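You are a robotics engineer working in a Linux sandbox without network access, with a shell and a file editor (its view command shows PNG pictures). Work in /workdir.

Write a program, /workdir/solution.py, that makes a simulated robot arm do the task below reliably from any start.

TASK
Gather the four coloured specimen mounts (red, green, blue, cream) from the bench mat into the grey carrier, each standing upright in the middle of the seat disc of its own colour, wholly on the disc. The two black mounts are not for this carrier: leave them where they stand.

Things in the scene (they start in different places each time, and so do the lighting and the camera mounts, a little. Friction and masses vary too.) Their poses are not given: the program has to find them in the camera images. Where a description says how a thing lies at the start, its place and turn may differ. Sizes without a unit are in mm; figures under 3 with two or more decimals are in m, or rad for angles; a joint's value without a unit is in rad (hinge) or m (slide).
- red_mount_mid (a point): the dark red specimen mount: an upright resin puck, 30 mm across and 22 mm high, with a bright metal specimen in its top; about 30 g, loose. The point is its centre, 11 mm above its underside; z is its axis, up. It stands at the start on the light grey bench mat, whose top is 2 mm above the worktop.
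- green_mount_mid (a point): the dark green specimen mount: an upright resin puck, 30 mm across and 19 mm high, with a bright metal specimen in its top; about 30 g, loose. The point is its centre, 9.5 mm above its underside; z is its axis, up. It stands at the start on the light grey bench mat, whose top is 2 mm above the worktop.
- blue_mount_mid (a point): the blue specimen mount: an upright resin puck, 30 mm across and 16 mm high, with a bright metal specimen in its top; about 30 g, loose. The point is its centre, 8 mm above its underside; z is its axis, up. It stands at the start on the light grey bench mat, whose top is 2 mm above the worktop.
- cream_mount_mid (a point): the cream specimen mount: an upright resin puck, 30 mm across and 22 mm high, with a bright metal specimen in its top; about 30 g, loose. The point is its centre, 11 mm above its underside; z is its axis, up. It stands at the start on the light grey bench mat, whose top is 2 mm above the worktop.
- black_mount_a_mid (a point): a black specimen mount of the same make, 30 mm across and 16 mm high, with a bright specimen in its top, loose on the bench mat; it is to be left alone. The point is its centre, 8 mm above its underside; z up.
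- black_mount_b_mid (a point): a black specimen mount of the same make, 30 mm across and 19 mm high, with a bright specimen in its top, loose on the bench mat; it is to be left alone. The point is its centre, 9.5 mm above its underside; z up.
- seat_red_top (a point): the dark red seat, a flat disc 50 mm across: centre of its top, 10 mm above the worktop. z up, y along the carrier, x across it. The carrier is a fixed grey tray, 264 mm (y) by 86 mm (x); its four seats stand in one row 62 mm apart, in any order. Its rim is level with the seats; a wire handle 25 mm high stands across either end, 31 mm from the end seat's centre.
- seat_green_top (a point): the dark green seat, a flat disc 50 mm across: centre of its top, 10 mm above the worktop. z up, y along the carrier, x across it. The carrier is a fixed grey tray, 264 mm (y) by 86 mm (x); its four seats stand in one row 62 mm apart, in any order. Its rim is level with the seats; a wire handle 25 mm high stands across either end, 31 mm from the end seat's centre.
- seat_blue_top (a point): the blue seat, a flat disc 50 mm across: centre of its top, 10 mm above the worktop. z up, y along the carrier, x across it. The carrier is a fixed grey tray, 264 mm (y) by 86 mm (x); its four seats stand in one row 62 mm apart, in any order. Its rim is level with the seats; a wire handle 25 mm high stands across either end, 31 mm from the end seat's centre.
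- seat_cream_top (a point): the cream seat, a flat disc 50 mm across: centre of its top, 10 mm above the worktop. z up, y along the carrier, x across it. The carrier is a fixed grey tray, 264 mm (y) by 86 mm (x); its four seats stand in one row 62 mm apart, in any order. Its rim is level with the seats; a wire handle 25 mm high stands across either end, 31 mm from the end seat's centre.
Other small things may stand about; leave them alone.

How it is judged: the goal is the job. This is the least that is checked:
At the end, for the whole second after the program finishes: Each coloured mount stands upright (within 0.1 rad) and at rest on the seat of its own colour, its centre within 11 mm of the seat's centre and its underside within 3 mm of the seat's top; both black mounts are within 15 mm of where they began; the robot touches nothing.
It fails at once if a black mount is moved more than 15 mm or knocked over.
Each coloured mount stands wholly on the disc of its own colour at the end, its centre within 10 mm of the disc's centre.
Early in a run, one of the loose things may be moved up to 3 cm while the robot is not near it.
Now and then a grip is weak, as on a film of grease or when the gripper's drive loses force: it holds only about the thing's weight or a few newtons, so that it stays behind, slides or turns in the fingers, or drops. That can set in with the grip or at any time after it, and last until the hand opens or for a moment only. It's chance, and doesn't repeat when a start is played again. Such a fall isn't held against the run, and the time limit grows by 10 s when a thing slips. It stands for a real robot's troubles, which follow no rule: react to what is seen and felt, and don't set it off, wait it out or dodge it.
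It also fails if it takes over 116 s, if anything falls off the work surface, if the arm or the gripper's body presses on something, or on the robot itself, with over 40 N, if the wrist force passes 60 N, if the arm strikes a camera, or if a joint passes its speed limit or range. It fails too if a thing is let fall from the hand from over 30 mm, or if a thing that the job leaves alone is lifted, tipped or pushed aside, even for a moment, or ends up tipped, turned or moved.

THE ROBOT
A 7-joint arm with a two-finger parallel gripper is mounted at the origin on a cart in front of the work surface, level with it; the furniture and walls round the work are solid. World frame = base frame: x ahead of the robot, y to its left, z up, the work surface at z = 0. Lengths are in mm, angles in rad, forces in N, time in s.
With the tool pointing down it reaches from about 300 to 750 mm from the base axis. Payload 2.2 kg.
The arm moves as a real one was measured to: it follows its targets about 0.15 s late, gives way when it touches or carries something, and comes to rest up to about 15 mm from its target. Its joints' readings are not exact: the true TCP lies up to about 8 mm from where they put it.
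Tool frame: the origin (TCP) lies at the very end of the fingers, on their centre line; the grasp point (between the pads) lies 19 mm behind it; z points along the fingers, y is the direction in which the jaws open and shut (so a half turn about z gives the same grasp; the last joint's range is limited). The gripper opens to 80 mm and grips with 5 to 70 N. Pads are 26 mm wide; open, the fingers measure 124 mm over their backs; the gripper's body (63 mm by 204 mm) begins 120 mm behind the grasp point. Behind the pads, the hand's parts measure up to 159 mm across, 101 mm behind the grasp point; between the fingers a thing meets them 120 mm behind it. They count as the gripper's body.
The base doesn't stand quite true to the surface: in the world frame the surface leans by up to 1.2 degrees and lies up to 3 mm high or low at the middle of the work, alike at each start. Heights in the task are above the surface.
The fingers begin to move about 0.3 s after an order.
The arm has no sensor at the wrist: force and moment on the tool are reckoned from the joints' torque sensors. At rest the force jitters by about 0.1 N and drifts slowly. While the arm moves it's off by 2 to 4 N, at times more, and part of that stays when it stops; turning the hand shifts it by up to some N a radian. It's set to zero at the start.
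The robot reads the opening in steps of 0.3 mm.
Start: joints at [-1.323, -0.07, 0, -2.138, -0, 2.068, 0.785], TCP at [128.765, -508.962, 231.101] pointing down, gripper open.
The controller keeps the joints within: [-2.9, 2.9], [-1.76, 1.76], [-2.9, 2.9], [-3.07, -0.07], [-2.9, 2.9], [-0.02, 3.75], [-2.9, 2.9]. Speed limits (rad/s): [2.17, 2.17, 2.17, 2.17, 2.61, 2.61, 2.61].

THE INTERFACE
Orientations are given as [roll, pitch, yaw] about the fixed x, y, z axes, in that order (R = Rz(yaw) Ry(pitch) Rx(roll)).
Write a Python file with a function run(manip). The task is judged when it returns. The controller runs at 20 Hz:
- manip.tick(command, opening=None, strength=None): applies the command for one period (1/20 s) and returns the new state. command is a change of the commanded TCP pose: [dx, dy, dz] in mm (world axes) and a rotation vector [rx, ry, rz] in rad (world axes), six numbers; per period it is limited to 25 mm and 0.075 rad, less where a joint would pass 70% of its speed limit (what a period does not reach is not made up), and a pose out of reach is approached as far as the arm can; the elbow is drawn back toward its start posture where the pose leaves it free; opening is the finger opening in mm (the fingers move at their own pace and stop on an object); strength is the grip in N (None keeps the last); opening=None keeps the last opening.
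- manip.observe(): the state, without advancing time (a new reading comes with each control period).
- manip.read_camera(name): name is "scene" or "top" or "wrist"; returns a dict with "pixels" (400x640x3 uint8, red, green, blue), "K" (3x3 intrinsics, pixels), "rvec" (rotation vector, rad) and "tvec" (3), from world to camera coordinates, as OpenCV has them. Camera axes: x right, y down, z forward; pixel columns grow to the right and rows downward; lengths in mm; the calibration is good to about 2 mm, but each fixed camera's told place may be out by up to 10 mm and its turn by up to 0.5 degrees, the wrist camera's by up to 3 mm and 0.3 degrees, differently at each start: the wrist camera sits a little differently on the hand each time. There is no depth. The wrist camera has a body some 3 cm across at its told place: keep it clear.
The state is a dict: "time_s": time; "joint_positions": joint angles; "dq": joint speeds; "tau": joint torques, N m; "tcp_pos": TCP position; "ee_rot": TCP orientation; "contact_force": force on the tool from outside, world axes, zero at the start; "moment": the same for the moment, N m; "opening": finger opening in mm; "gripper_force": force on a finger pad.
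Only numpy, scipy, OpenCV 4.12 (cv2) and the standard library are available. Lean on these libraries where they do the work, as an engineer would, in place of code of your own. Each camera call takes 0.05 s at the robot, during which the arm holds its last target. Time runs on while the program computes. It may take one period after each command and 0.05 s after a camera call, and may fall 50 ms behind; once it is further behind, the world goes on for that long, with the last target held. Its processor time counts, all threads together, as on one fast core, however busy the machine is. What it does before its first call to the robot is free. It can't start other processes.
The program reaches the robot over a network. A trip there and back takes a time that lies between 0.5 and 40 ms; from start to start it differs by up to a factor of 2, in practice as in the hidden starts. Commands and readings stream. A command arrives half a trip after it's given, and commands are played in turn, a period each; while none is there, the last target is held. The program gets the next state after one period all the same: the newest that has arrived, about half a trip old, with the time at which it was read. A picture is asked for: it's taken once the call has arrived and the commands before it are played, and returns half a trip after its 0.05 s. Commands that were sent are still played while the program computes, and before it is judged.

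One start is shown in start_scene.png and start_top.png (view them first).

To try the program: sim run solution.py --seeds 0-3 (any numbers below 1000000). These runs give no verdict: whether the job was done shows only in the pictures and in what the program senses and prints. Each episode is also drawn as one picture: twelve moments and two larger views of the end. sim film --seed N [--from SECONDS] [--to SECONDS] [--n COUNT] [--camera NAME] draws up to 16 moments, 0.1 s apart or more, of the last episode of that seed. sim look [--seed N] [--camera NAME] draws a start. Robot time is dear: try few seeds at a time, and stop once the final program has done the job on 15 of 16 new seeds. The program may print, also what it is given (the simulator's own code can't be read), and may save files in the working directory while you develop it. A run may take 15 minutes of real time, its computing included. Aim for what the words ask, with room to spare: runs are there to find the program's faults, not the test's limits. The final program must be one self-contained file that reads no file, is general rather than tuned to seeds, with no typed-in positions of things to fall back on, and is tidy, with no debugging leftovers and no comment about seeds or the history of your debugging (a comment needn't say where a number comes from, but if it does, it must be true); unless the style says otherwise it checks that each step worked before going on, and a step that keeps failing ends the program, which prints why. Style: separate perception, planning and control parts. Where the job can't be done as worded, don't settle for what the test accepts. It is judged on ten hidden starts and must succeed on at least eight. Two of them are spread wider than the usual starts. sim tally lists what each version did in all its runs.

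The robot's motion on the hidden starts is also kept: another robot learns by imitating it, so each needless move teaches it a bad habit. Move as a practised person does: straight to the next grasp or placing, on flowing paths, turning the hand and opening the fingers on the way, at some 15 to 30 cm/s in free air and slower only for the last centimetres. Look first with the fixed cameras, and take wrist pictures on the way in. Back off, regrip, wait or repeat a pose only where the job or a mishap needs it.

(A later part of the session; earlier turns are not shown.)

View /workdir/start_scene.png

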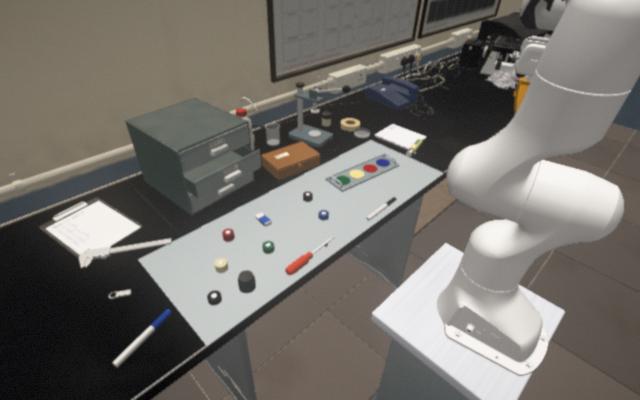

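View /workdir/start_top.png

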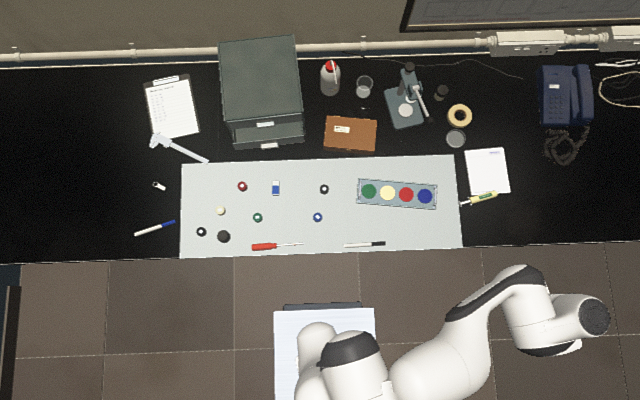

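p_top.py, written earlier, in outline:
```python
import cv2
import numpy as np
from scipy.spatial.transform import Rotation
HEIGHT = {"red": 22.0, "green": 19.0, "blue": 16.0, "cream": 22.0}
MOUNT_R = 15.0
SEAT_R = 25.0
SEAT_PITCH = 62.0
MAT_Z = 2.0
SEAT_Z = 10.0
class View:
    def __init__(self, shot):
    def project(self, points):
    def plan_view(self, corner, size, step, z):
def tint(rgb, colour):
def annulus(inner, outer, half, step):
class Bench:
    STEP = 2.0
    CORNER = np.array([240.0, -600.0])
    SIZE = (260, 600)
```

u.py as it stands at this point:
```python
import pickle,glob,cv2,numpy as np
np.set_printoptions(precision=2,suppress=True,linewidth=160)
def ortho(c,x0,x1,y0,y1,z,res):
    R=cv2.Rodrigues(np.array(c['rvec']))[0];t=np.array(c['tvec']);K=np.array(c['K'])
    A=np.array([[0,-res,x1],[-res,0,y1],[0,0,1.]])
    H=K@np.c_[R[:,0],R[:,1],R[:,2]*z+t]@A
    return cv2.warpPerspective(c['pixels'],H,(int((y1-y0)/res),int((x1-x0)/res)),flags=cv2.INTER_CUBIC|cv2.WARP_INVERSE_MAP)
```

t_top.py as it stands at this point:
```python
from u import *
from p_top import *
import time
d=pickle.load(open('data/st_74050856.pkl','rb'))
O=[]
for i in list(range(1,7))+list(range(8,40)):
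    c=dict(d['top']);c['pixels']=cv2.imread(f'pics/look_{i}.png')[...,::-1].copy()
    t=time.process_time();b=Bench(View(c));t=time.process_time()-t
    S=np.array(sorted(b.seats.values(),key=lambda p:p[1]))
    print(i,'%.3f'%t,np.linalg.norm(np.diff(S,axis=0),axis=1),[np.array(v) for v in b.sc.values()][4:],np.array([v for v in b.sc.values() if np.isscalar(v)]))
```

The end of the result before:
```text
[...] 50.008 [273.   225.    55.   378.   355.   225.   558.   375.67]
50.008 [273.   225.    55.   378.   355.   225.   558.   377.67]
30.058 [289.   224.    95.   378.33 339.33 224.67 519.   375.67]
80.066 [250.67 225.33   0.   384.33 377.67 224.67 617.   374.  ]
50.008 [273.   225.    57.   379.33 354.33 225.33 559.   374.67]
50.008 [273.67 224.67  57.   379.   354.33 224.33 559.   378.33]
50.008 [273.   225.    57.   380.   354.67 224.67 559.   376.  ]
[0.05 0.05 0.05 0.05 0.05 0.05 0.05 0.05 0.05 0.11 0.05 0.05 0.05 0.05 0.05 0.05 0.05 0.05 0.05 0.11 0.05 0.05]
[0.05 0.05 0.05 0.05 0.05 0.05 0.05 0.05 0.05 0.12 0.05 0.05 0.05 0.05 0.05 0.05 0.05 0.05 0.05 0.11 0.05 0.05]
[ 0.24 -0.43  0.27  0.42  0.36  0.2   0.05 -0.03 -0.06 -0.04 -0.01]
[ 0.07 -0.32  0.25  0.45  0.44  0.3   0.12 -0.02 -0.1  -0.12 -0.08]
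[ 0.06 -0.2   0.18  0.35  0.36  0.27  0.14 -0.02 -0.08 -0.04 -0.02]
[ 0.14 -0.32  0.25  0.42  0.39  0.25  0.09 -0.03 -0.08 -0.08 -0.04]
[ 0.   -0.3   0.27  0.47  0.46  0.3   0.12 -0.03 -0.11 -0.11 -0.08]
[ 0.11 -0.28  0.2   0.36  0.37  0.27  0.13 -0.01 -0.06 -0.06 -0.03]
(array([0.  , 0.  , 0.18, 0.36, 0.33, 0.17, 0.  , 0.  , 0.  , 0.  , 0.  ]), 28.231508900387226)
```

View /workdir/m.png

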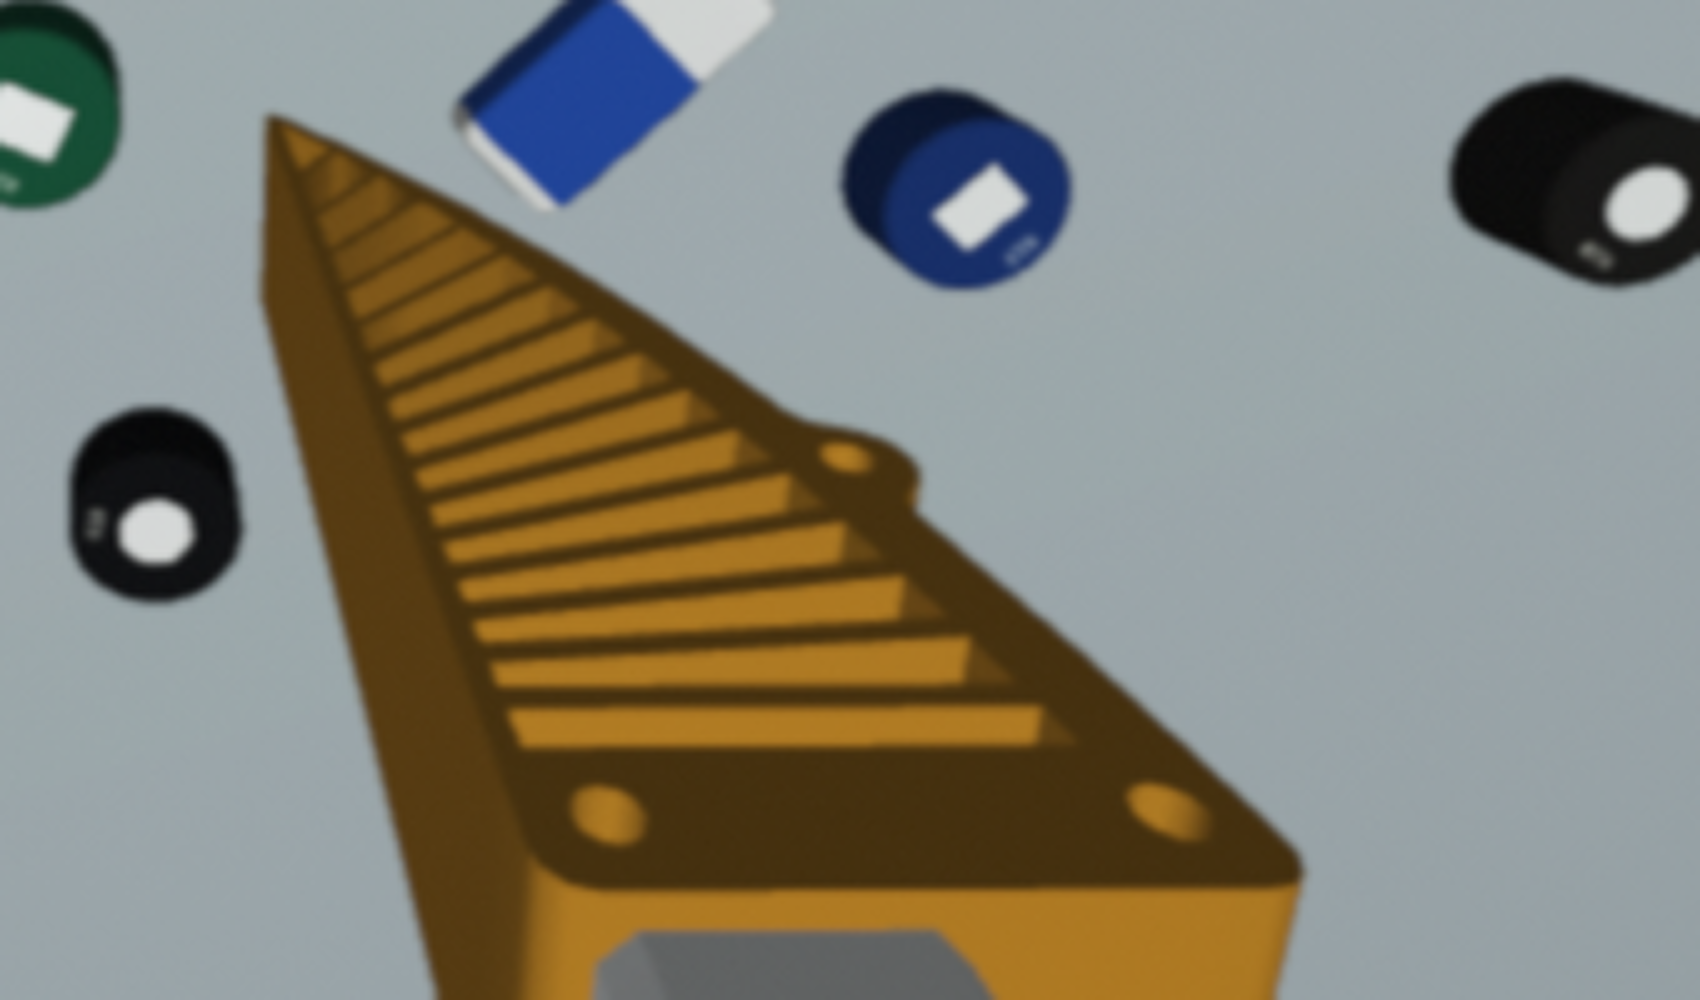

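```bash
cd /workdir; cat > p_wr.py <<'E'
from p_top import *
from scipy.optimize import least_squares
from scipy.ndimage import map_coordinates
FINGER_TIP = np.array([11.0, 1.0, -0.5])
FINGER_HEEL = np.array([11.4, 38.3, -121.3])
def finger_point(point, side, opening):
    return np.asarray(point) * [1, side, 1] + [0, side * opening / 2, 0]
class WristCamera:
    def __init__(self, shot, state):
        view=View(shot)
        tool=Rotation.from_euler('xyz',state['ee_rot']).as_matrix()
        self.K=view.K
        self.R=view.R@tool; self.centre=tool.T@(view.centre-state['tcp_pos'])
        hsv=cv2.cvtColor(view.pixels,cv2.COLOR_RGB2HSV)
        orange=cv2.inRange(hsv,(12,150,25),(28,255,255))
        _,labels=cv2.connectedComponents(orange)
        model,seen=[],[]
        def proj(P,x):
            p=(P-self.centre-x[:3])@(self.K@Rotation.from_rotvec(x[3:]).as_matrix()@self.R).T
            return p[...,:2]/p[...,2:]
        for side in (-1,1):
            u,v=proj(finger_point([11,12,-85],side,state['opening']),np.zeros(6)).astype(int)
            v,u=np.nonzero(labels==labels[v,u])
            k=np.argsort(v+.5*side*u)[:3];seen.append([u[k].mean(),v[k].mean()]);model.append(finger_point(FINGER_TIP,side,state['opening']))
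            k=np.argsort(-side*u)[:3]
            if side>0: seen.append([u[k].mean(),v[k].mean()]);model.append(finger_point(FINGER_HEEL,side,state['opening']))
        model,seen=np.array(model),np.array(seen)
        sig=np.array([[.6,.6],[.6,.6],[1,2]])
        r=least_squares(lambda x:np.r_[((proj(model,x)-seen)/sig).ravel(),x[:3]/2,x[3:]/.003],np.zeros(6))
        self.x=r.x;self.cost=r.cost
    def view(self,shot):
        v=View(shot)
        tool=v.R.T@self.R
        v.tcp=v.centre-tool@self.centre;v.tool=tool
        v.centre=v.centre+tool@self.x[:3]
        v.R=Rotation.from_rotvec(self.x[3:]).as_matrix()@v.R
        return v
def hand_mask(v,opening):
    m=np.zeros(v.pixels.shape[:2],np.uint8)
    P=np.array([[x,y,z] for x in (-14,13) for y,z in ((-1,2),(3,2),(29,-70),(42,-122),(42,-150),(-1,-150))])
    for side in (-1,1):
        uv=v.project(finger_point(P,side,opening)@v.tool.T+v.tcp)
        cv2.fillConvexPoly(m,cv2.convexHull(np.round(uv).astype(np.int32)),1)
    return cv2.dilate(m,np.ones((3,3),np.uint8))
ANG=np.linspace(0,2*np.pi,48,endpoint=False)
RING=np.c_[np.cos(ANG),np.sin(ANG),0*ANG]
def outline(v,base,r,h):
    lo=base+r*RING;hi=lo+[0,0,h]
    facing=np.einsum('ij,ij->i',v.centre-lo,RING)>0
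    P=np.where(facing[:,None],lo,hi)
    T=np.cross([0,0,1.],RING)
    t=v.project(P+.1*T)-v.project(P);n=np.c_[t[:,1],-t[:,0]];n/=np.linalg.norm(n,axis=1)[:,None]
    n*=np.sign(np.einsum('ij,ij->i',n,v.project(P+RING)-v.project(P)))[:,None]
    return P-base,n
def edges(v,mask,P,n,reach):
    s=np.arange(-reach,reach+.1,.5)
    uv=v.project(P);G=(uv[:,None]+s[None,:,None]*n[:,None]).astype(np.float32)
    prof=cv2.remap(v.pixels.astype(np.float32),G,None,cv2.INTER_LINEAR)
    hid=cv2.remap(mask,G,None,cv2.INTER_NEAREST,borderValue=1).any(1)
    d=np.linalg.norm(prof-prof[:,-2:].mean(1,keepdims=True),axis=2)
    g=np.linalg.norm(prof[:,2:]-prof[:,:-2],axis=2)
    pk=(g>=.4*g.max(1,keepdims=True))
    pk[:,1:-1]&=(g[:,1:-1]>=g[:,2:])&(g[:,1:-1]>=g[:,:-2]);pk[:,[0,-1]]=False
    k=g.shape[1]-1-np.argmax(pk[:,::-1],1)
    ok=pk.any(1)&~hid&(g.max(1)>6)
    w=g*(np.abs(np.arange(g.shape[1])-k[:,None])<=3)
    w=np.maximum(w-.4*w.max(1,keepdims=True),0)+1e-9
    off=(w*s[1:-1]).sum(1)/w.sum(1)
    return uv+off[:,None]*n,ok
def fit(v,mask,base,r,h):
    for reach in (6,4,4):
        O,n=outline(v,base,r,h)
        E,ok=edges(v,mask,base+O,n,reach)
        if ok.sum()<15:return None
        f=lambda b:np.einsum('ij,ij->i',v.project(b+O[ok])-E[ok],n[ok])
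        res=least_squares(f,base,loss='cauchy',f_scale=.4);base=res.x
    return base,(np.abs(res.fun)<.7).sum(),np.median(np.abs(res.fun))
def find(v,mask,c,guess,h,seat=False):
    step=1.5;N=100;corner=guess[:2]-N*step/2
    img=v.plan_view(corner,(N,N),step,guess[2]+h).astype(np.float32)
    px=v.pixels;v.pixels=mask;hid=v.plan_view(corner,(N,N),step,guess[2]+h)>0;v.pixels=px
    ok=~hid&(img.max(2)>0)
    if ok.sum()<500:return None
    p=img[ok];w=np.median(p[p.sum(1)>=np.median(p.sum(1))],0)
    t=np.maximum(tint(img/w,c),0)*ok
    k=annulus(0,23,30,step)-.5*annulus(27,30,30,step) if seat else annulus(9, 14, 24, step) - annulus(19, 24, 24, step) - 0.7 * annulus(0, 4, 24, step)
    _,s,_,at=cv2.minMaxLoc(cv2.filter2D(t,-1,k))
    if s<.03:return None
    return np.r_[corner+step*np.array(at[::-1]),guess[2]],s
E
cat > t_w.py <<'E'
from u import *
from p_wr import *
import time
st=pickle.load(open('data/st_74764238.pkl','rb'))
X=[]
for i in range(40,80):
    c=dict(st['wrist']);c['pixels']=cv2.imread(f'pics/look_{i}.png')[...,::-1].copy();w=WristCamera(c,st['s']);X.append(np.r_[w.x[:3],w.x[3:]*57,w.cost])
X=np.array(X);print(X.mean(0),X.std(0),abs(X).max(0))
for f in sorted(glob.glob('data/p1*')):
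    L,P,S,M=pickle.load(open(f,'rb'))
    w=WristCamera(P[-1][2],P[-1][1]);print(w.x,w.cost)
    for seat,D in ((0,M),(1,S)):
      for c in D:
        print(seat,c,D[c])
        for i,p in list(enumerate(P))[1:40]:
            if i in (17,18,19,20,21,22,33,34,35,36,37):continue
            t=time.process_time()
            v=w.view(p[2]);m=hand_mask(v,p[1]['opening']);h=0 if seat else HEIGHT[c]
            g=find(v,m,c,np.r_[D[c],10 if seat else 2],h,seat)
            if g is None:continue
            r=fit(v,m,g[0],25 if seat else 15,h)
            if r and r[1]>25: print('  ',i,v.tcp.round(),'%.2f'%g[1],r[0],r[1],'%.2f'%r[2],'t%.3f'%(time.process_time()-t),v.tcp-p[1]['tcp_pos'])
E
python3 t_w.py
```

```text
[-0.02  0.4  -0.02  0.01 -0.01  0.    1.95] [1.34 1.3  1.22 0.05 0.05 0.06 2.47] [ 2.82  3.73  2.63  0.15  0.11  0.22 14.4 ]
[-1.56 -0.31 -0.59  0.    0.    0.  ] 1.348813246982053
0 red [422. 148.]
   3 [ 371. -248.  170.] 0.32 [422.67 165.44 -21.64] 48 0.08 t0.020 [ 2.35  2.79 -0.42]
   4 [ 483. -123.  141.] 0.32 [417.52 157.37 -17.58] 48 0.08 t0.016 [ 1.31  1.4  -0.41]
   5 [517. -94. 131.] 0.32 [416.25 155.52 -16.24] 48 0.13 t0.018 [ 0.05 -0.02 -0.02]
   6 [518. -96. 130.] 0.32 [416.29 155.65 -16.1 ] 48 0.17 t0.022 [ 0.   -0.02 -0.  ]
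   7 [518. -96. 130.] 0.32 [416.28 155.7  -16.11] 48 0.09 t0.028 [ 0. -0.  0.]
   8 [518. -96.  47.] 0.32 [416.5  156.28 -11.28] 48 0.09 t0.017 [ 0.   -0.02 -0.01]
   9 [522. -87.  48.] 0.33 [416.45 155.85 -11.11] 48 0.08 t0.023 [0.22 0.65 0.08]
   11 [580. 153.  91.] 0.34 [413.42 146.42 -12.42] 48 0.07 t0.019 [0.52 2.64 0.4 ]
   27 [452. 233. 101.] 0.26 [419.6  142.86  -9.64] 33 0.06 t0.017 [-0.66 -0.23  0.25]
   28 [435. 226. 106.] 0.35 [420.88 143.85  -7.72] 48 0.12 t0.017 [-0.02 -0.01  0.02]
   29 [435. 226. 106.] 0.35 [420.84 143.85  -7.82] 48 0.10 t0.017 [-0.  0. -0.]
   30 [435. 226. 106.] 0.35 [420.83 143.84  -7.88] 48 0.10 t0.017 [ 0. -0.  0.]
   31 [434. 225. 104.] 0.35 [420.82 143.85  -7.8 ] 48 0.12 t0.019 [-0.14 -0.07 -0.28]
   32 [429. 223.  72.] 0.35 [420.85 144.41  -6.83] 43 0.09 t0.016 [-0.05  0.   -1.1 ]
   38 [431. 225.  53.] 0.33 [420.52 144.43  -6.9 ] 38 0.06 t0.016 [0. 0. 0.]
   39 [433. 225.  54.] 0.31 [420.56 144.55  -6.69] 36 0.08 t0.017 [-0.    0.01  0.  ]
0 green [434. 230.]
   4 [ 483. -123.  141.] 0.14 [449.9  228.94 -18.19] 48 0.07 t0.019 [ 1.31  1.4  -0.41]
   5 [517. -94. 131.] 0.14 [448.37 227.16 -17.01] 48 0.09 t0.016 [ 0.05 -0.02 -0.02]
   6 [518. -96. 130.] 0.14 [448.44 227.27 -16.9 ] 48 0.08 t0.020 [ 0.   -0.02 -0.  ]
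   7 [518. -96. 130.] 0.14 [448.28 227.66 -17.23] 48 0.07 t0.019 [ 0. -0.  0.]
   10 [549.   1.  63.] 0.15 [446.99 224.35 -12.1 ] 42 0.08 t0.021 [0.51 2.36 0.48]
   27 [452. 233. 101.] 0.16 [452.76 213.64  -5.06] 48 0.06 t0.017 [-0.66 -0.23  0.25]
   28 [435. 226. 106.] 0.16 [453.52 213.88  -3.55] 48 0.05 t0.017 [-0.02 -0.01  0.02]
   29 [435. 226. 106.] 0.16 [453.54 213.89  -3.62] 48 0.05 t0.017 [-0.  0. -0.]
   30 [435. 226. 106.] 0.16 [453.54 213.89  -3.63] 48 0.05 t0.017 [ 0. -0.  0.]
   31 [434. 225. 104.] 0.16 [453.39 213.89  -4.12] 48 0.06 t0.018 [-0.14 -0.07 -0.28]
   32 [429. 223.  72.] 0.16 [453.43 214.52  -2.64] 48 0.05 t0.021 [-0.05  0.   -1.1 ]
   38 [431. 225.  53.] 0.16 [453.24 214.78  -2.17] 48 0.04 t0.022 [0. 0. 0.]
   39 [433. 225.  54.] 0.16 [453.14 214.79  -2.56] 48 0.06 t0.017 [-0.    0.01  0.  ]
0 blue [552. 216.]
   5 [517. -94. 131.] 0.28 [554.63 227.68 -15.45] 42 0.15 t0.016 [ 0.05 -0.02 -0.02]
   6 [518. -96. 130.] 0.27 [554.85 226.24 -13.59] 35 0.13 t0.018 [ 0.   -0.02 -0.  ]
   7 [518. -96. 130.] 0.27 [554.87 225.83 -13.16] 35 0.09 t0.019 [ 0. -0.  0.]
   10 [549.   1.  63.] 0.30 [553.3  224.18  -9.35] 48 0.17 t0.011 [0.51 2.36 0.48]
   26 [511. 254.  83.] 0.31 [555.15 213.83  -0.68] 48 0.08 t0.011 [-1.23 -0.43  0.41]
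   27 [452. 233. 101.] 0.31 [556.51 213.81  -2.4 ] 48 0.08 t0.010 [-0.66 -0.23  0.25]
   28 [435. 226. 106.] 0.31 [557.06 213.91  -3.08] 48 0.06 t0.010 [-0.02 -0.01  0.02]
   29 [435. 226. 106.] 0.31 [557.04 213.92  -3.12] 48 0.05 t0.010 [-0.  0. -0.]
   30 [435. 226. 106.] 0.31 [557.04 213.92  -3.12] 48 0.04 t0.010 [ 0. -0.  0.]
   31 [434. 225. 104.] 0.31 [557.07 213.96  -3.39] 48 0.06 t0.010 [-0.14 -0.07 -0.28]
   32 [429. 223.  72.] 0.32 [556.9  214.65  -2.05] 48 0.07 t0.010 [-0.05  0.   -1.1 ]
   38 [431. 225.  53.] 0.31 [556.67 214.97  -1.6 ] 48 0.10 t0.011 [0. 0. 0.]
   39 [433. 225.  54.] 0.32 [556.63 214.98  -1.6 ] 48 0.07 t0.010 [-0.    0.01  0.  ]
0 cream [622. 294.]
   11 [580. 153.  91.] 0.11 [622.35 294.96  -3.36] 47 0.10 t0.011 [0.52 2.64 0.4 ]
   12 [607. 269. 108.] 0.11 [621.99 291.19   0.85] 48 0.06 t0.010 [0.27 1.39 0.16]
   13 [620. 296. 110.] 0.11 [621.62 291.     0.6 ] 48 0.07 t0.009 [ 0.06 -0.02 -0.01]
   14 [622. 292. 109.] 0.11 [621.58 291.     0.46] 48 0.06 t0.009 [ 0.03 -0.04 -0.01]
   15 [623. 292. 109.] 0.11 [621.63 291.04   0.71] 48 0.08 t0.008 [ 0. -0.  0.]
   16 [622. 291. 107.] 0.11 [621.51 291.03   0.54] 48 0.07 t0.009 [-0.11 -0.06 -0.39]
   23 [618. 289.  52.] 0.12 [621.02 291.64   1.53] 48 0.08 t0.009 [0. 0. 0.]
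   24 [618. 290.  52.] 0.12 [620.99 291.61   1.5 ] 48 0.09 t0.009 [-0.09  0.02 -0.  ]
   25 [582. 279.  62.] 0.12 [622.51 291.29   5.82] 48 0.08 t0.010 [-1.   -0.33  0.32]
   26 [511. 254.  83.] 0.12 [623.09 291.51   2.41] 46 0.19 t0.010 [-1.23 -0.43  0.41]
1 red [528. -36.]
   2 [ 229. -408.  203.] 0.65 [531.83 -41.34   0.85] 29 0.18 t0.011 [ 2.29  2.39 -0.56]
   3 [ 371. -248.  170.] 0.84 [531.73 -41.18   3.59] 48 0.17 t0.011 [ 2.35  2.79 -0.42]
   4 [ 483. -123.  141.] 0.87 [531.21 -40.71   3.39] 48 0.07 t0.011 [ 1.31  1.4  -0.41]
   5 [517. -94. 131.] 0.88 [530.8  -40.86   3.72] 48 0.06 t0.011 [ 0.05 -0.02 -0.02]
   6 [518. -96. 130.] 0.88 [530.91 -40.79   4.  ] 48 0.07 t0.011 [ 0.   -0.02 -0.  ]
   7 [518. -96. 130.] 0.88 [530.87 -40.77   3.86] 48 0.06 t0.011 [ 0. -0.  0.]
   8 [518. -96.  47.] 0.85 [531.02 -39.26   5.29] 38 0.09 t0.012 [ 0.   -0.02 -0.01]
   9 [522. -87.  48.] 0.78 [531.   -39.3    5.44] 36 0.11 t0.011 [0.22 0.65 0.08]
   10 [549.   1.  63.] 0.34 [530.72 -40.33   6.16] 29 0.09 t0.012 [0.51 2.36 0.48]
   11 [580. 153.  91.] 0.80 [530.42 -41.88   7.44] 37 0.16 t0.012 [0.52 2.64 0.4 ]
   12 [607. 269. 108.] 0.58 [528.79 -43.43   6.34] 26 0.25 t0.011 [0.27 1.39 0.16]
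   16 [622. 291. 107.] 0.45 [528.6  -43.33   6.78] 26 0.23 t0.010 [-0.11 -0.06 -0.39]
   27 [452. 233. 101.] 0.68 [531.68 -39.52  10.42] 29 0.24 t0.010 [-0.66 -0.23  0.25]
   28 [435. 226. 106.] 0.72 [531.75 -37.96  12.37] 31 0.34 t0.012 [-0.02 -0.01  0.02]
   29 [435. 226. 106.] 0.72 [531.75 -37.01  13.29] 33 0.26 t0.012 [-0.  0. -0.]
   30 [435. 226. 106.] 0.72 [531.75 -36.87  13.43] 33 0.27 t0.012 [ 0. -0.  0.]
   31 [434. 225. 104.] 0.72 [531.66 -38.35  11.72] 28 0.31 t0.016 [-0.14 -0.07 -0.28]
1 green [ 514. -158.]
   1 [ 139. -501.  226.] 0.69 [ 512.21 -173.15    8.15] 48 0.28 t0.013 [ 0.71  0.56 -0.33]
   2 [ 229. -408.  203.] 0.39 [ 514.65 -170.31    7.54] 48 0.21 t0.014 [ 2.29  2.39 -0.56]
   3 [ 371. -248.  170.] 0.41 [ 518.19 -166.02    5.35] 48 0.08 t0.012 [ 2.35  2.79 -0.42]
   4 [ 483. -123.  141.] 0.44 [ 518.22 -165.66    6.8 ] 48 0.07 t0.012 [ 1.31  1.4  -0.41]
   5 [517. -94. 131.] 0.43 [ 518.41 -165.4     7.61] 48 0.09 t0.013 [ 0.05 -0.02 -0.02]
   6 [518. -96. 130.] 0.43 [ 518.51 -165.29    7.77] 48 0.08 t0.014 [ 0.   -0.02 -0.  ]
   7 [518. -96. 130.] 0.43 [ 518.46 -165.36    7.48] 48 0.06 t0.015 [ 0. -0.  0.]
   8 [518. -96.  47.] 0.39 [ 518.98 -163.63    8.68] 33 0.08 t0.015 [ 0.   -0.02 -0.01]
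   9 [522. -87.  48.] 0.39 [ 519.03 -163.54    8.76] 34 0.11 t0.016 [0.22 0.65 0.08]
   10 [549.   1.  63.] 0.39 [ 519.49 -162.67   10.21] 48 0.25 t0.015 [0.51 2.36 0.48]
1 blue [ 508. -220.]
   1 [ 139. -501.  226.] 0.52 [ 505.1  -234.89    9.31] 42 0.20 t0.018 [ 0.71  0.56 -0.33]
   2 [ 229. -408.  203.] 0.53 [ 509.42 -230.14    6.04] 41 0.23 t0.018 [ 2.29  2.39 -0.56]
   3 [ 371. -248.  170.] 0.59 [ 511.74 -227.93    5.47] 44 0.09 t0.014 [ 2.35  2.79 -0.42]
   4 [ 483. -123.  141.] 0.60 [ 511.49 -228.17    6.04] 48 0.08 t0.012 [ 1.31  1.4  -0.41]
   5 [517. -94. 131.] 0.58 [ 511.7  -227.69    7.42] 48 0.10 t0.011 [ 0.05 -0.02 -0.02]
   6 [518. -96. 130.] 0.58 [ 511.65 -227.72    7.15] 48 0.10 t0.013 [ 0.   -0.02 -0.  ]
   7 [518. -96. 130.] 0.58 [ 511.66 -227.7     7.15] 48 0.10 t0.013 [ 0. -0.  0.]
   8 [518. -96.  47.] 0.57 [ 512.58 -225.67    8.78] 48 0.21 t0.014 [ 0.   -0.02 -0.01]
   9 [522. -87.  48.] 0.57 [ 512.8  -225.36    9.21] 48 0.24 t0.014 [0.22 0.65 0.08]
   10 [549.   1.  63.] 0.56 [ 513.51 -223.34   11.41] 45 0.44 t0.014 [0.51 2.36 0.48]
1 cream [522. -98.]
   2 [ 229. -408.  203.] 0.27 [ 522.31 -107.56    6.84] 45 0.12 t0.011 [ 2.29  2.39 -0.56]
   3 [ 371. -248.  170.] 0.26 [ 524.44 -104.7     7.49] 48 0.07 t0.010 [ 2.35  2.79 -0.42]
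   4 [ 483. -123.  141.] 0.20 [ 524.67 -103.44    5.75] 48 0.09 t0.010 [ 1.31  1.4  -0.41]
   5 [517. -94. 131.] 0.21 [ 524.35 -103.54    5.9 ] 48 0.12 t0.010 [ 0.05 -0.02 -0.02]
   6 [518. -96. 130.] 0.21 [ 524.37 -103.44    5.66] 48 0.08 t0.011 [ 0.   -0.02 -0.  ]
   7 [518. -96. 130.] 0.21 [ 524.42 -103.4     5.86] 48 0.06 t0.011 [ 0. -0.  0.]
   8 [518. -96.  47.] 0.25 [ 524.53 -101.92    6.43] 44 0.11 t0.016 [ 0.   -0.02 -0.01]
   9 [522. -87.  48.] 0.23 [ 524.51 -101.98    6.53] 40 0.10 t0.017 [0.22 0.65 0.08]
   10 [549.   1.  63.] 0.26 [ 524.24 -102.96    7.17] 31 0.07 t0.017 [0.51 2.36 0.48]
   11 [580. 153.  91.] 0.29 [ 524.53 -102.76    9.88] 46 0.21 t0.014 [0.52 2.64 0.4 ]
[ 1.49 -0.51  0.85 -0.   -0.   -0.  ] 2.096438309520138
0 red [488. 396.]
   25 [467. 134.  71.] 0.21 [481.18 398.3   -2.91] 27 0.06 t0.017 [0.72 0.84 0.31]
   26 [516. 190.  93.] 0.43 [478.74 400.1   -8.15] 48 0.09 t0.016 [0.8  0.99 0.35]
   27 [554. 235. 108.] 0.32 [477.38 398.41  -9.11] 30 0.09 t0.018 [0.42 0.54 0.15]
0 green [568. 244.]
   12 [442.  63.  99.] 0.27 [575.02 260.17  -5.81] 48 0.10 t0.022 [-0.12  1.45  0.23]
   13 [440.  95. 105.] 0.28 [575.06 258.95  -5.26] 48 0.13 t0.019 [-0.01  0.03  0.01]
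   14 [440.  95. 106.] 0.28 [575.05 259.04  -5.16] 48 0.10 t0.019 [-0.    0.02  0.01]
   15 [440.  95. 106.] 0.28 [575.09 259.24  -5.47] 48 0.10 t0.016 [ 0. -0.  0.]
   16 [439.  96. 105.] 0.28 [574.98 259.1   -5.25] 47 0.10 t0.027 [-0.22 -0.01 -0.22]
   23 [431.  96.  53.] 0.19 [574.77 260.53  -3.87] 34 0.08 t0.020 [-0.  0. -0.]
   24 [434. 100.  56.] 0.26 [574.65 260.16  -3.53] 38 0.12 t0.018 [0.24 0.25 0.18]
   25 [467. 134.  71.] 0.29 [573.75 258.41  -2.73] 48 0.10 t0.017 [0.72 0.84 0.31]
   26 [516. 190.  93.] 0.32 [572.62 255.91  -1.17] 48 0.13 t0.017 [0.8  0.99 0.35]
   27 [554. 235. 108.] 0.30 [572.24 254.52   0.18] 48 0.06 t0.016 [0.42 0.54 0.15]
   28 [567. 246. 110.] 0.29 [572.05 254.29  -0.07] 48 0.03 t0.016 [ 0.02 -0.   -0.  ]
   29 [567. 245. 110.] 0.29 [572.  254.4  -0.1] 48 0.04 t0.016 [ 0.   -0.02 -0.  ]
   30 [567. 245. 110.] 0.29 [572.09 254.35   0.24] 48 0.05 t0.015 [-0. -0. -0.]
   31 [566. 244. 107.] 0.29 [571.99 254.32   0.26] 48 0.06 t0.016 [-0.13 -0.06 -0.4 ]
   32 [560. 242.  70.] 0.29 [571.77 254.56   0.82] 48 0.06 t0.016 [ 0.02  0.02 -1.06]
   38 [563. 241.  53.] 0.29 [571.46 254.84   0.77] 45 0.04 t0.017 [ 0.   -0.01 -0.  ]
   39 [565. 241.  54.] 0.29 [571.47 254.84   0.86] 44 0.06 t0.016 [-0.  0. -0.]
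0 blue [562. 104.]
   11 [447. -62.  81.] 0.42 [559.97 106.13  -6.06] 48 0.11 t0.018 [0.02 2.87 0.44]
   12 [442.  63.  99.] 0.49 [559.84 101.71  -2.07] 48 0.08 t0.015 [-0.12  1.45  0.23]
   13 [440.  95. 105.] 0.49 [559.97 101.17  -2.  ] 48 0.08 t0.014 [-0.01  0.03  0.01]
   14 [440.  95. 106.] 0.49 [559.99 101.31  -2.02] 48 0.08 t0.014 [-0.    0.02  0.01]
   15 [440.  95. 106.] 0.49 [559.93 101.29  -1.74] 48 0.07 t0.015 [ 0. -0.  0.]
   16 [439.  96. 105.] 0.49 [559.82 101.31  -1.7 ] 48 0.05 t0.015 [-0.22 -0.01 -0.22]
   23 [431.  96.  53.] 0.48 [559.74 102.14  -0.64] 48 0.10 t0.015 [-0.  0. -0.]
   24 [434. 100.  56.] 0.49 [559.66 102.11  -0.42] 48 0.09 t0.014 [0.24 0.25 0.18]
   25 [467. 134.  71.] 0.47 [559.09 101.68   0.09] 48 0.10 t0.015 [0.72 0.84 0.31]
   26 [516. 190.  93.] 0.44 [558.28  99.89  -2.21] 48 0.08 t0.015 [0.8  0.99 0.35]
   27 [554. 235. 108.] 0.42 [556.86  97.56  -4.64] 48 0.07 t0.017 [0.42 0.54 0.15]
   28 [567. 246. 110.] 0.41 [556.28  96.82  -5.29] 48 0.11 t0.020 [ 0.02 -0.   -0.  ]
   29 [567. 245. 110.] 0.41 [556.23  96.83  -5.35] 48 0.11 t0.016 [ 0.   -0.02 -0.  ]
   30 [567. 245. 110.] 0.41 [556.15  96.7   -5.64] 48 0.08 t0.017 [-0. -0. -0.]
   31 [566. 244. 107.] 0.41 [556.26  96.98  -4.96] 48 0.11 t0.015 [-0.13 -0.06 -0.4 ]
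   32 [560. 242.  70.] 0.41 [555.99  96.89  -4.01] 48 0.13 t0.017 [ 0.02  0.02 -1.06]
   38 [563. 241.  53.] 0.40 [555.81  97.1   -3.52] 47 0.14 t0.016 [ 0.   -0.01 -0.  ]
   39 [565. 241.  54.] 0.40 [555.68  97.02  -3.75] 48 0.10 t0.016 [-0.  0. -0.]
0 cream [436.  96.]
   11 [447. -62.  81.] 0.17 [427.64  96.69  -8.23] 48 0.06 t0.016 [0.02 2.87 0.44]
   12 [442.  63.  99.] 0.15 [428.77  93.    -6.92] 36 0.05 t0.016 [-0.12  1.45  0.23]
   13 [440.  95. 105.] 0.18 [429.36  92.39  -5.28] 48 0.07 t0.015 [-0.01  0.03  0.01]
   14 [440.  95. 106.] 0.20 [429.21  92.52  -5.72] 48 0.07 t0.015 [-0.    0.02  0.01]
   15 [440.  95. 106.] 0.19 [429.29  92.5   -5.48] 48 0.06 t0.015 [ 0. -0.  0.]
   16 [439.  96. 105.] 0.19 [429.19  92.54  -5.49] 48 0.09 t0.014 [-0.22 -0.01 -0.22]
   23 [431.  96.  53.] 0.19 [429.05  93.19  -4.26] 48 0.09 t0.014 [-0.  0. -0.]
   24 [434. 100.  56.] 0.20 [429.01  93.16  -4.33] 48 0.09 t0.015 [0.24 0.25 0.18]
1 red [ 472. -208.]
   1 [ 136. -504.  228.] 0.81 [ 468.56 -215.69    3.32] 48 0.24 t0.017 [ 0.54  0.33 -0.2 ]
   2 [ 208. -462.  204.] 0.80 [ 469.05 -214.66    3.43] 48 0.23 t0.017 [ 1.82  1.05 -0.57]
   3 [ 324. -389.  171.] 0.81 [ 469.5  -213.11    2.87] 48 0.13 t0.015 [ 2.09  1.3  -0.68]
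   4 [ 417. -333.  140.] 0.86 [ 468.92 -212.88    2.74] 48 0.07 t0.015 [ 1.07  0.62 -0.39]
   5 [ 443. -321.  131.] 0.86 [ 468.69 -212.88    2.69] 48 0.08 t0.014 [ 0.02 -0.02 -0.02]
   6 [ 442. -323.  131.] 0.86 [ 468.7  -212.84    2.79] 48 0.09 t0.014 [-0.01 -0.02 -0.01]
   7 [ 442. -323.  131.] 0.86 [ 468.74 -212.88    2.89] 48 0.07 t0.015 [-0. -0. -0.]
   8 [ 444. -324.   47.] 0.86 [ 469.47 -212.35    5.32] 48 0.14 t0.016 [-0.01 -0.02 -0.01]
   9 [ 448. -317.   47.] 0.86 [ 469.46 -212.27    5.29] 48 0.12 t0.014 [ 0.11  0.56 -0.04]
   10 [ 449. -225.   58.] 0.88 [ 469.2  -212.97    4.56] 48 0.11 t0.014 [0.01 2.44 0.34]
   11 [447. -62.  81.] 0.83 [ 469.76 -213.84    6.69] 48 0.22 t0.017 [0.02 2.87 0.44]
   12 [442.  63.  99.] 0.82 [ 470.35 -211.41    9.42] 41 0.36 t0.017 [-0.12  1.45  0.23]
   13 [440.  95. 105.] 0.50 [ 469.01 -219.34    0.86] 26 0.14 t0.018 [-0.01  0.03  0.01]
1 green [ 486. -148.]
   1 [ 136. -504.  228.] 0.36 [ 471.27 -167.93   16.08] 31 0.16 t0.015 [ 0.54  0.33 -0.2 ]
   2 [ 208. -462.  204.] 0.37 [ 480.22 -158.25    7.3 ] 48 0.25 t0.015 [ 1.82  1.05 -0.57]
   3 [ 324. -389.  171.] 0.38 [ 482.47 -154.85    6.03] 48 0.19 t0.016 [ 2.09  1.3  -0.68]
   4 [ 417. -333.  140.] 0.39 [ 482.85 -153.33    5.25] 48 0.11 t0.016 [ 1.07  0.62 -0.39]
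   5 [ 443. -321.  131.] 0.39 [ 482.82 -153.09    5.08] 48 0.10 t0.014 [ 0.02 -0.02 -0.02]
   6 [ 442. -323.  131.] 0.39 [ 482.88 -153.09    5.21] 48 0.09 t0.015 [-0.01 -0.02 -0.01]
   7 [ 442. -323.  131.] 0.39 [ 482.9  -153.02    5.17] 48 0.11 t0.014 [-0. -0. -0.]
   8 [ 444. -324.   47.] 0.38 [ 483.5  -153.2     7.51] 48 0.19 t0.017 [-0.01 -0.02 -0.01]
   9 [ 448. -317.   47.] 0.38 [ 483.54 -153.03    7.48] 48 0.19 t0.016 [ 0.11  0.56 -0.04]
   10 [ 449. -225.   58.] 0.41 [ 483.28 -152.14    6.  ] 48 0.10 t0.016 [0.01 2.44 0.34]
   11 [447. -62.  81.] 0.37 [ 483.34 -153.27    5.93] 45 0.10 t0.017 [0.02 2.87 0.44]
   12 [442.  63.  99.] 0.33 [ 484.29 -150.44   10.51] 34 0.35 t0.022 [-0.12  1.45  0.23]
   13 [440.  95. 105.] 0.32 [ 484.32 -149.76   11.08] 37 0.33 t0.019 [-0.01  0.03  0.01]
   14 [440.  95. 106.] 0.32 [ 484.37 -149.6    11.17] 37 0.34 t0.021 [-0.    0.02  0.01]
   15 [440.  95. 106.] 0.32 [ 484.37 -149.61   11.14] 37 0.27 t0.016 [ 0. -0.  0.]
   16 [439.  96. 105.] 0.32 [ 484.24 -149.64   11.03] 37 0.33 t0.017 [-0.22 -0.01 -0.22]
1 blue [ 460. -268.]
   1 [ 136. -504.  228.] 0.60 [ 454.42 -276.55    3.96] 48 0.25 t0.017 [ 0.54  0.33 -0.2 ]
   2 [ 208. -462.  204.] 0.58 [ 454.78 -275.91    4.39] 48 0.22 t0.018 [ 1.82  1.05 -0.57]
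   3 [ 324. -389.  171.] 0.60 [ 455.57 -274.35    3.43] 48 0.10 t0.015 [ 2.09  1.3  -0.68]
   4 [ 417. -333.  140.] 0.63 [ 455.12 -274.33    3.68] 48 0.08 t0.014 [ 1.07  0.62 -0.39]
   5 [ 443. -321.  131.] 0.62 [ 454.95 -274.36    3.53] 48 0.07 t0.013 [ 0.02 -0.02 -0.02]
   6 [ 442. -323.  131.] 0.62 [ 455.03 -274.35    3.72] 48 0.08 t0.013 [-0.01 -0.02 -0.01]
   7 [ 442. -323.  131.] 0.62 [ 454.96 -274.33    3.47] 48 0.08 t0.012 [-0. -0. -0.]
   8 [ 444. -324.   47.] 0.57 [ 455.75 -273.42    5.3 ] 36 0.11 t0.014 [-0.01 -0.02 -0.01]
   9 [ 448. -317.   47.] 0.53 [ 455.74 -273.35    5.15] 37 0.13 t0.015 [ 0.11  0.56 -0.04]
   10 [ 449. -225.   58.] 0.55 [ 455.69 -274.14    5.5 ] 36 0.08 t0.018 [0.01 2.44 0.34]
   11 [447. -62.  81.] 0.58 [ 456.8  -272.65    9.09] 46 0.34 t0.018 [0.02 2.87 0.44]
1 cream [ 446. -328.]
   1 [ 136. -504.  228.] 0.24 [ 435.75 -341.22   12.35] 40 0.10 t0.019 [ 0.54  0.33 -0.2 ]
   2 [ 208. -462.  204.] 0.29 [ 440.47 -337.1     6.86] 38 0.11 t0.019 [ 1.82  1.05 -0.57]
   3 [ 324. -389.  171.] 0.28 [ 441.73 -335.2     4.91] 44 0.07 t0.016 [ 2.09  1.3  -0.68]
   4 [ 417. -333.  140.] 0.35 [ 441.07 -335.29    3.98] 48 0.09 t0.015 [ 1.07  0.62 -0.39]
   5 [ 443. -321.  131.] 0.34 [ 440.65 -335.52    3.55] 48 0.06 t0.015 [ 0.02 -0.02 -0.02]
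   6 [ 442. -323.  131.] 0.35 [ 440.73 -335.46    3.54] 48 0.07 t0.017 [-0.01 -0.02 -0.01]
   7 [ 442. -323.  131.] 0.35 [ 440.71 -335.45    3.42] 48 0.10 t0.016 [-0. -0. -0.]
   8 [ 444. -324.   47.] 0.33 [ 441.13 -334.38    3.9 ] 39 0.10 t0.016 [-0.01 -0.02 -0.01]
   9 [ 448. -317.   47.] 0.29 [ 441.12 -334.48    4.03] 37 0.09 t0.019 [ 0.11  0.56 -0.04]
   10 [ 449. -225.   58.] 0.37 [ 441.43 -335.98    5.01] 48 0.10 t0.016 [0.01 2.44 0.34]
   11 [447. -62.  81.] 0.35 [ 442.24 -335.94    6.45] 27 0.34 t0.017 [0.02 2.87 0.44]
```

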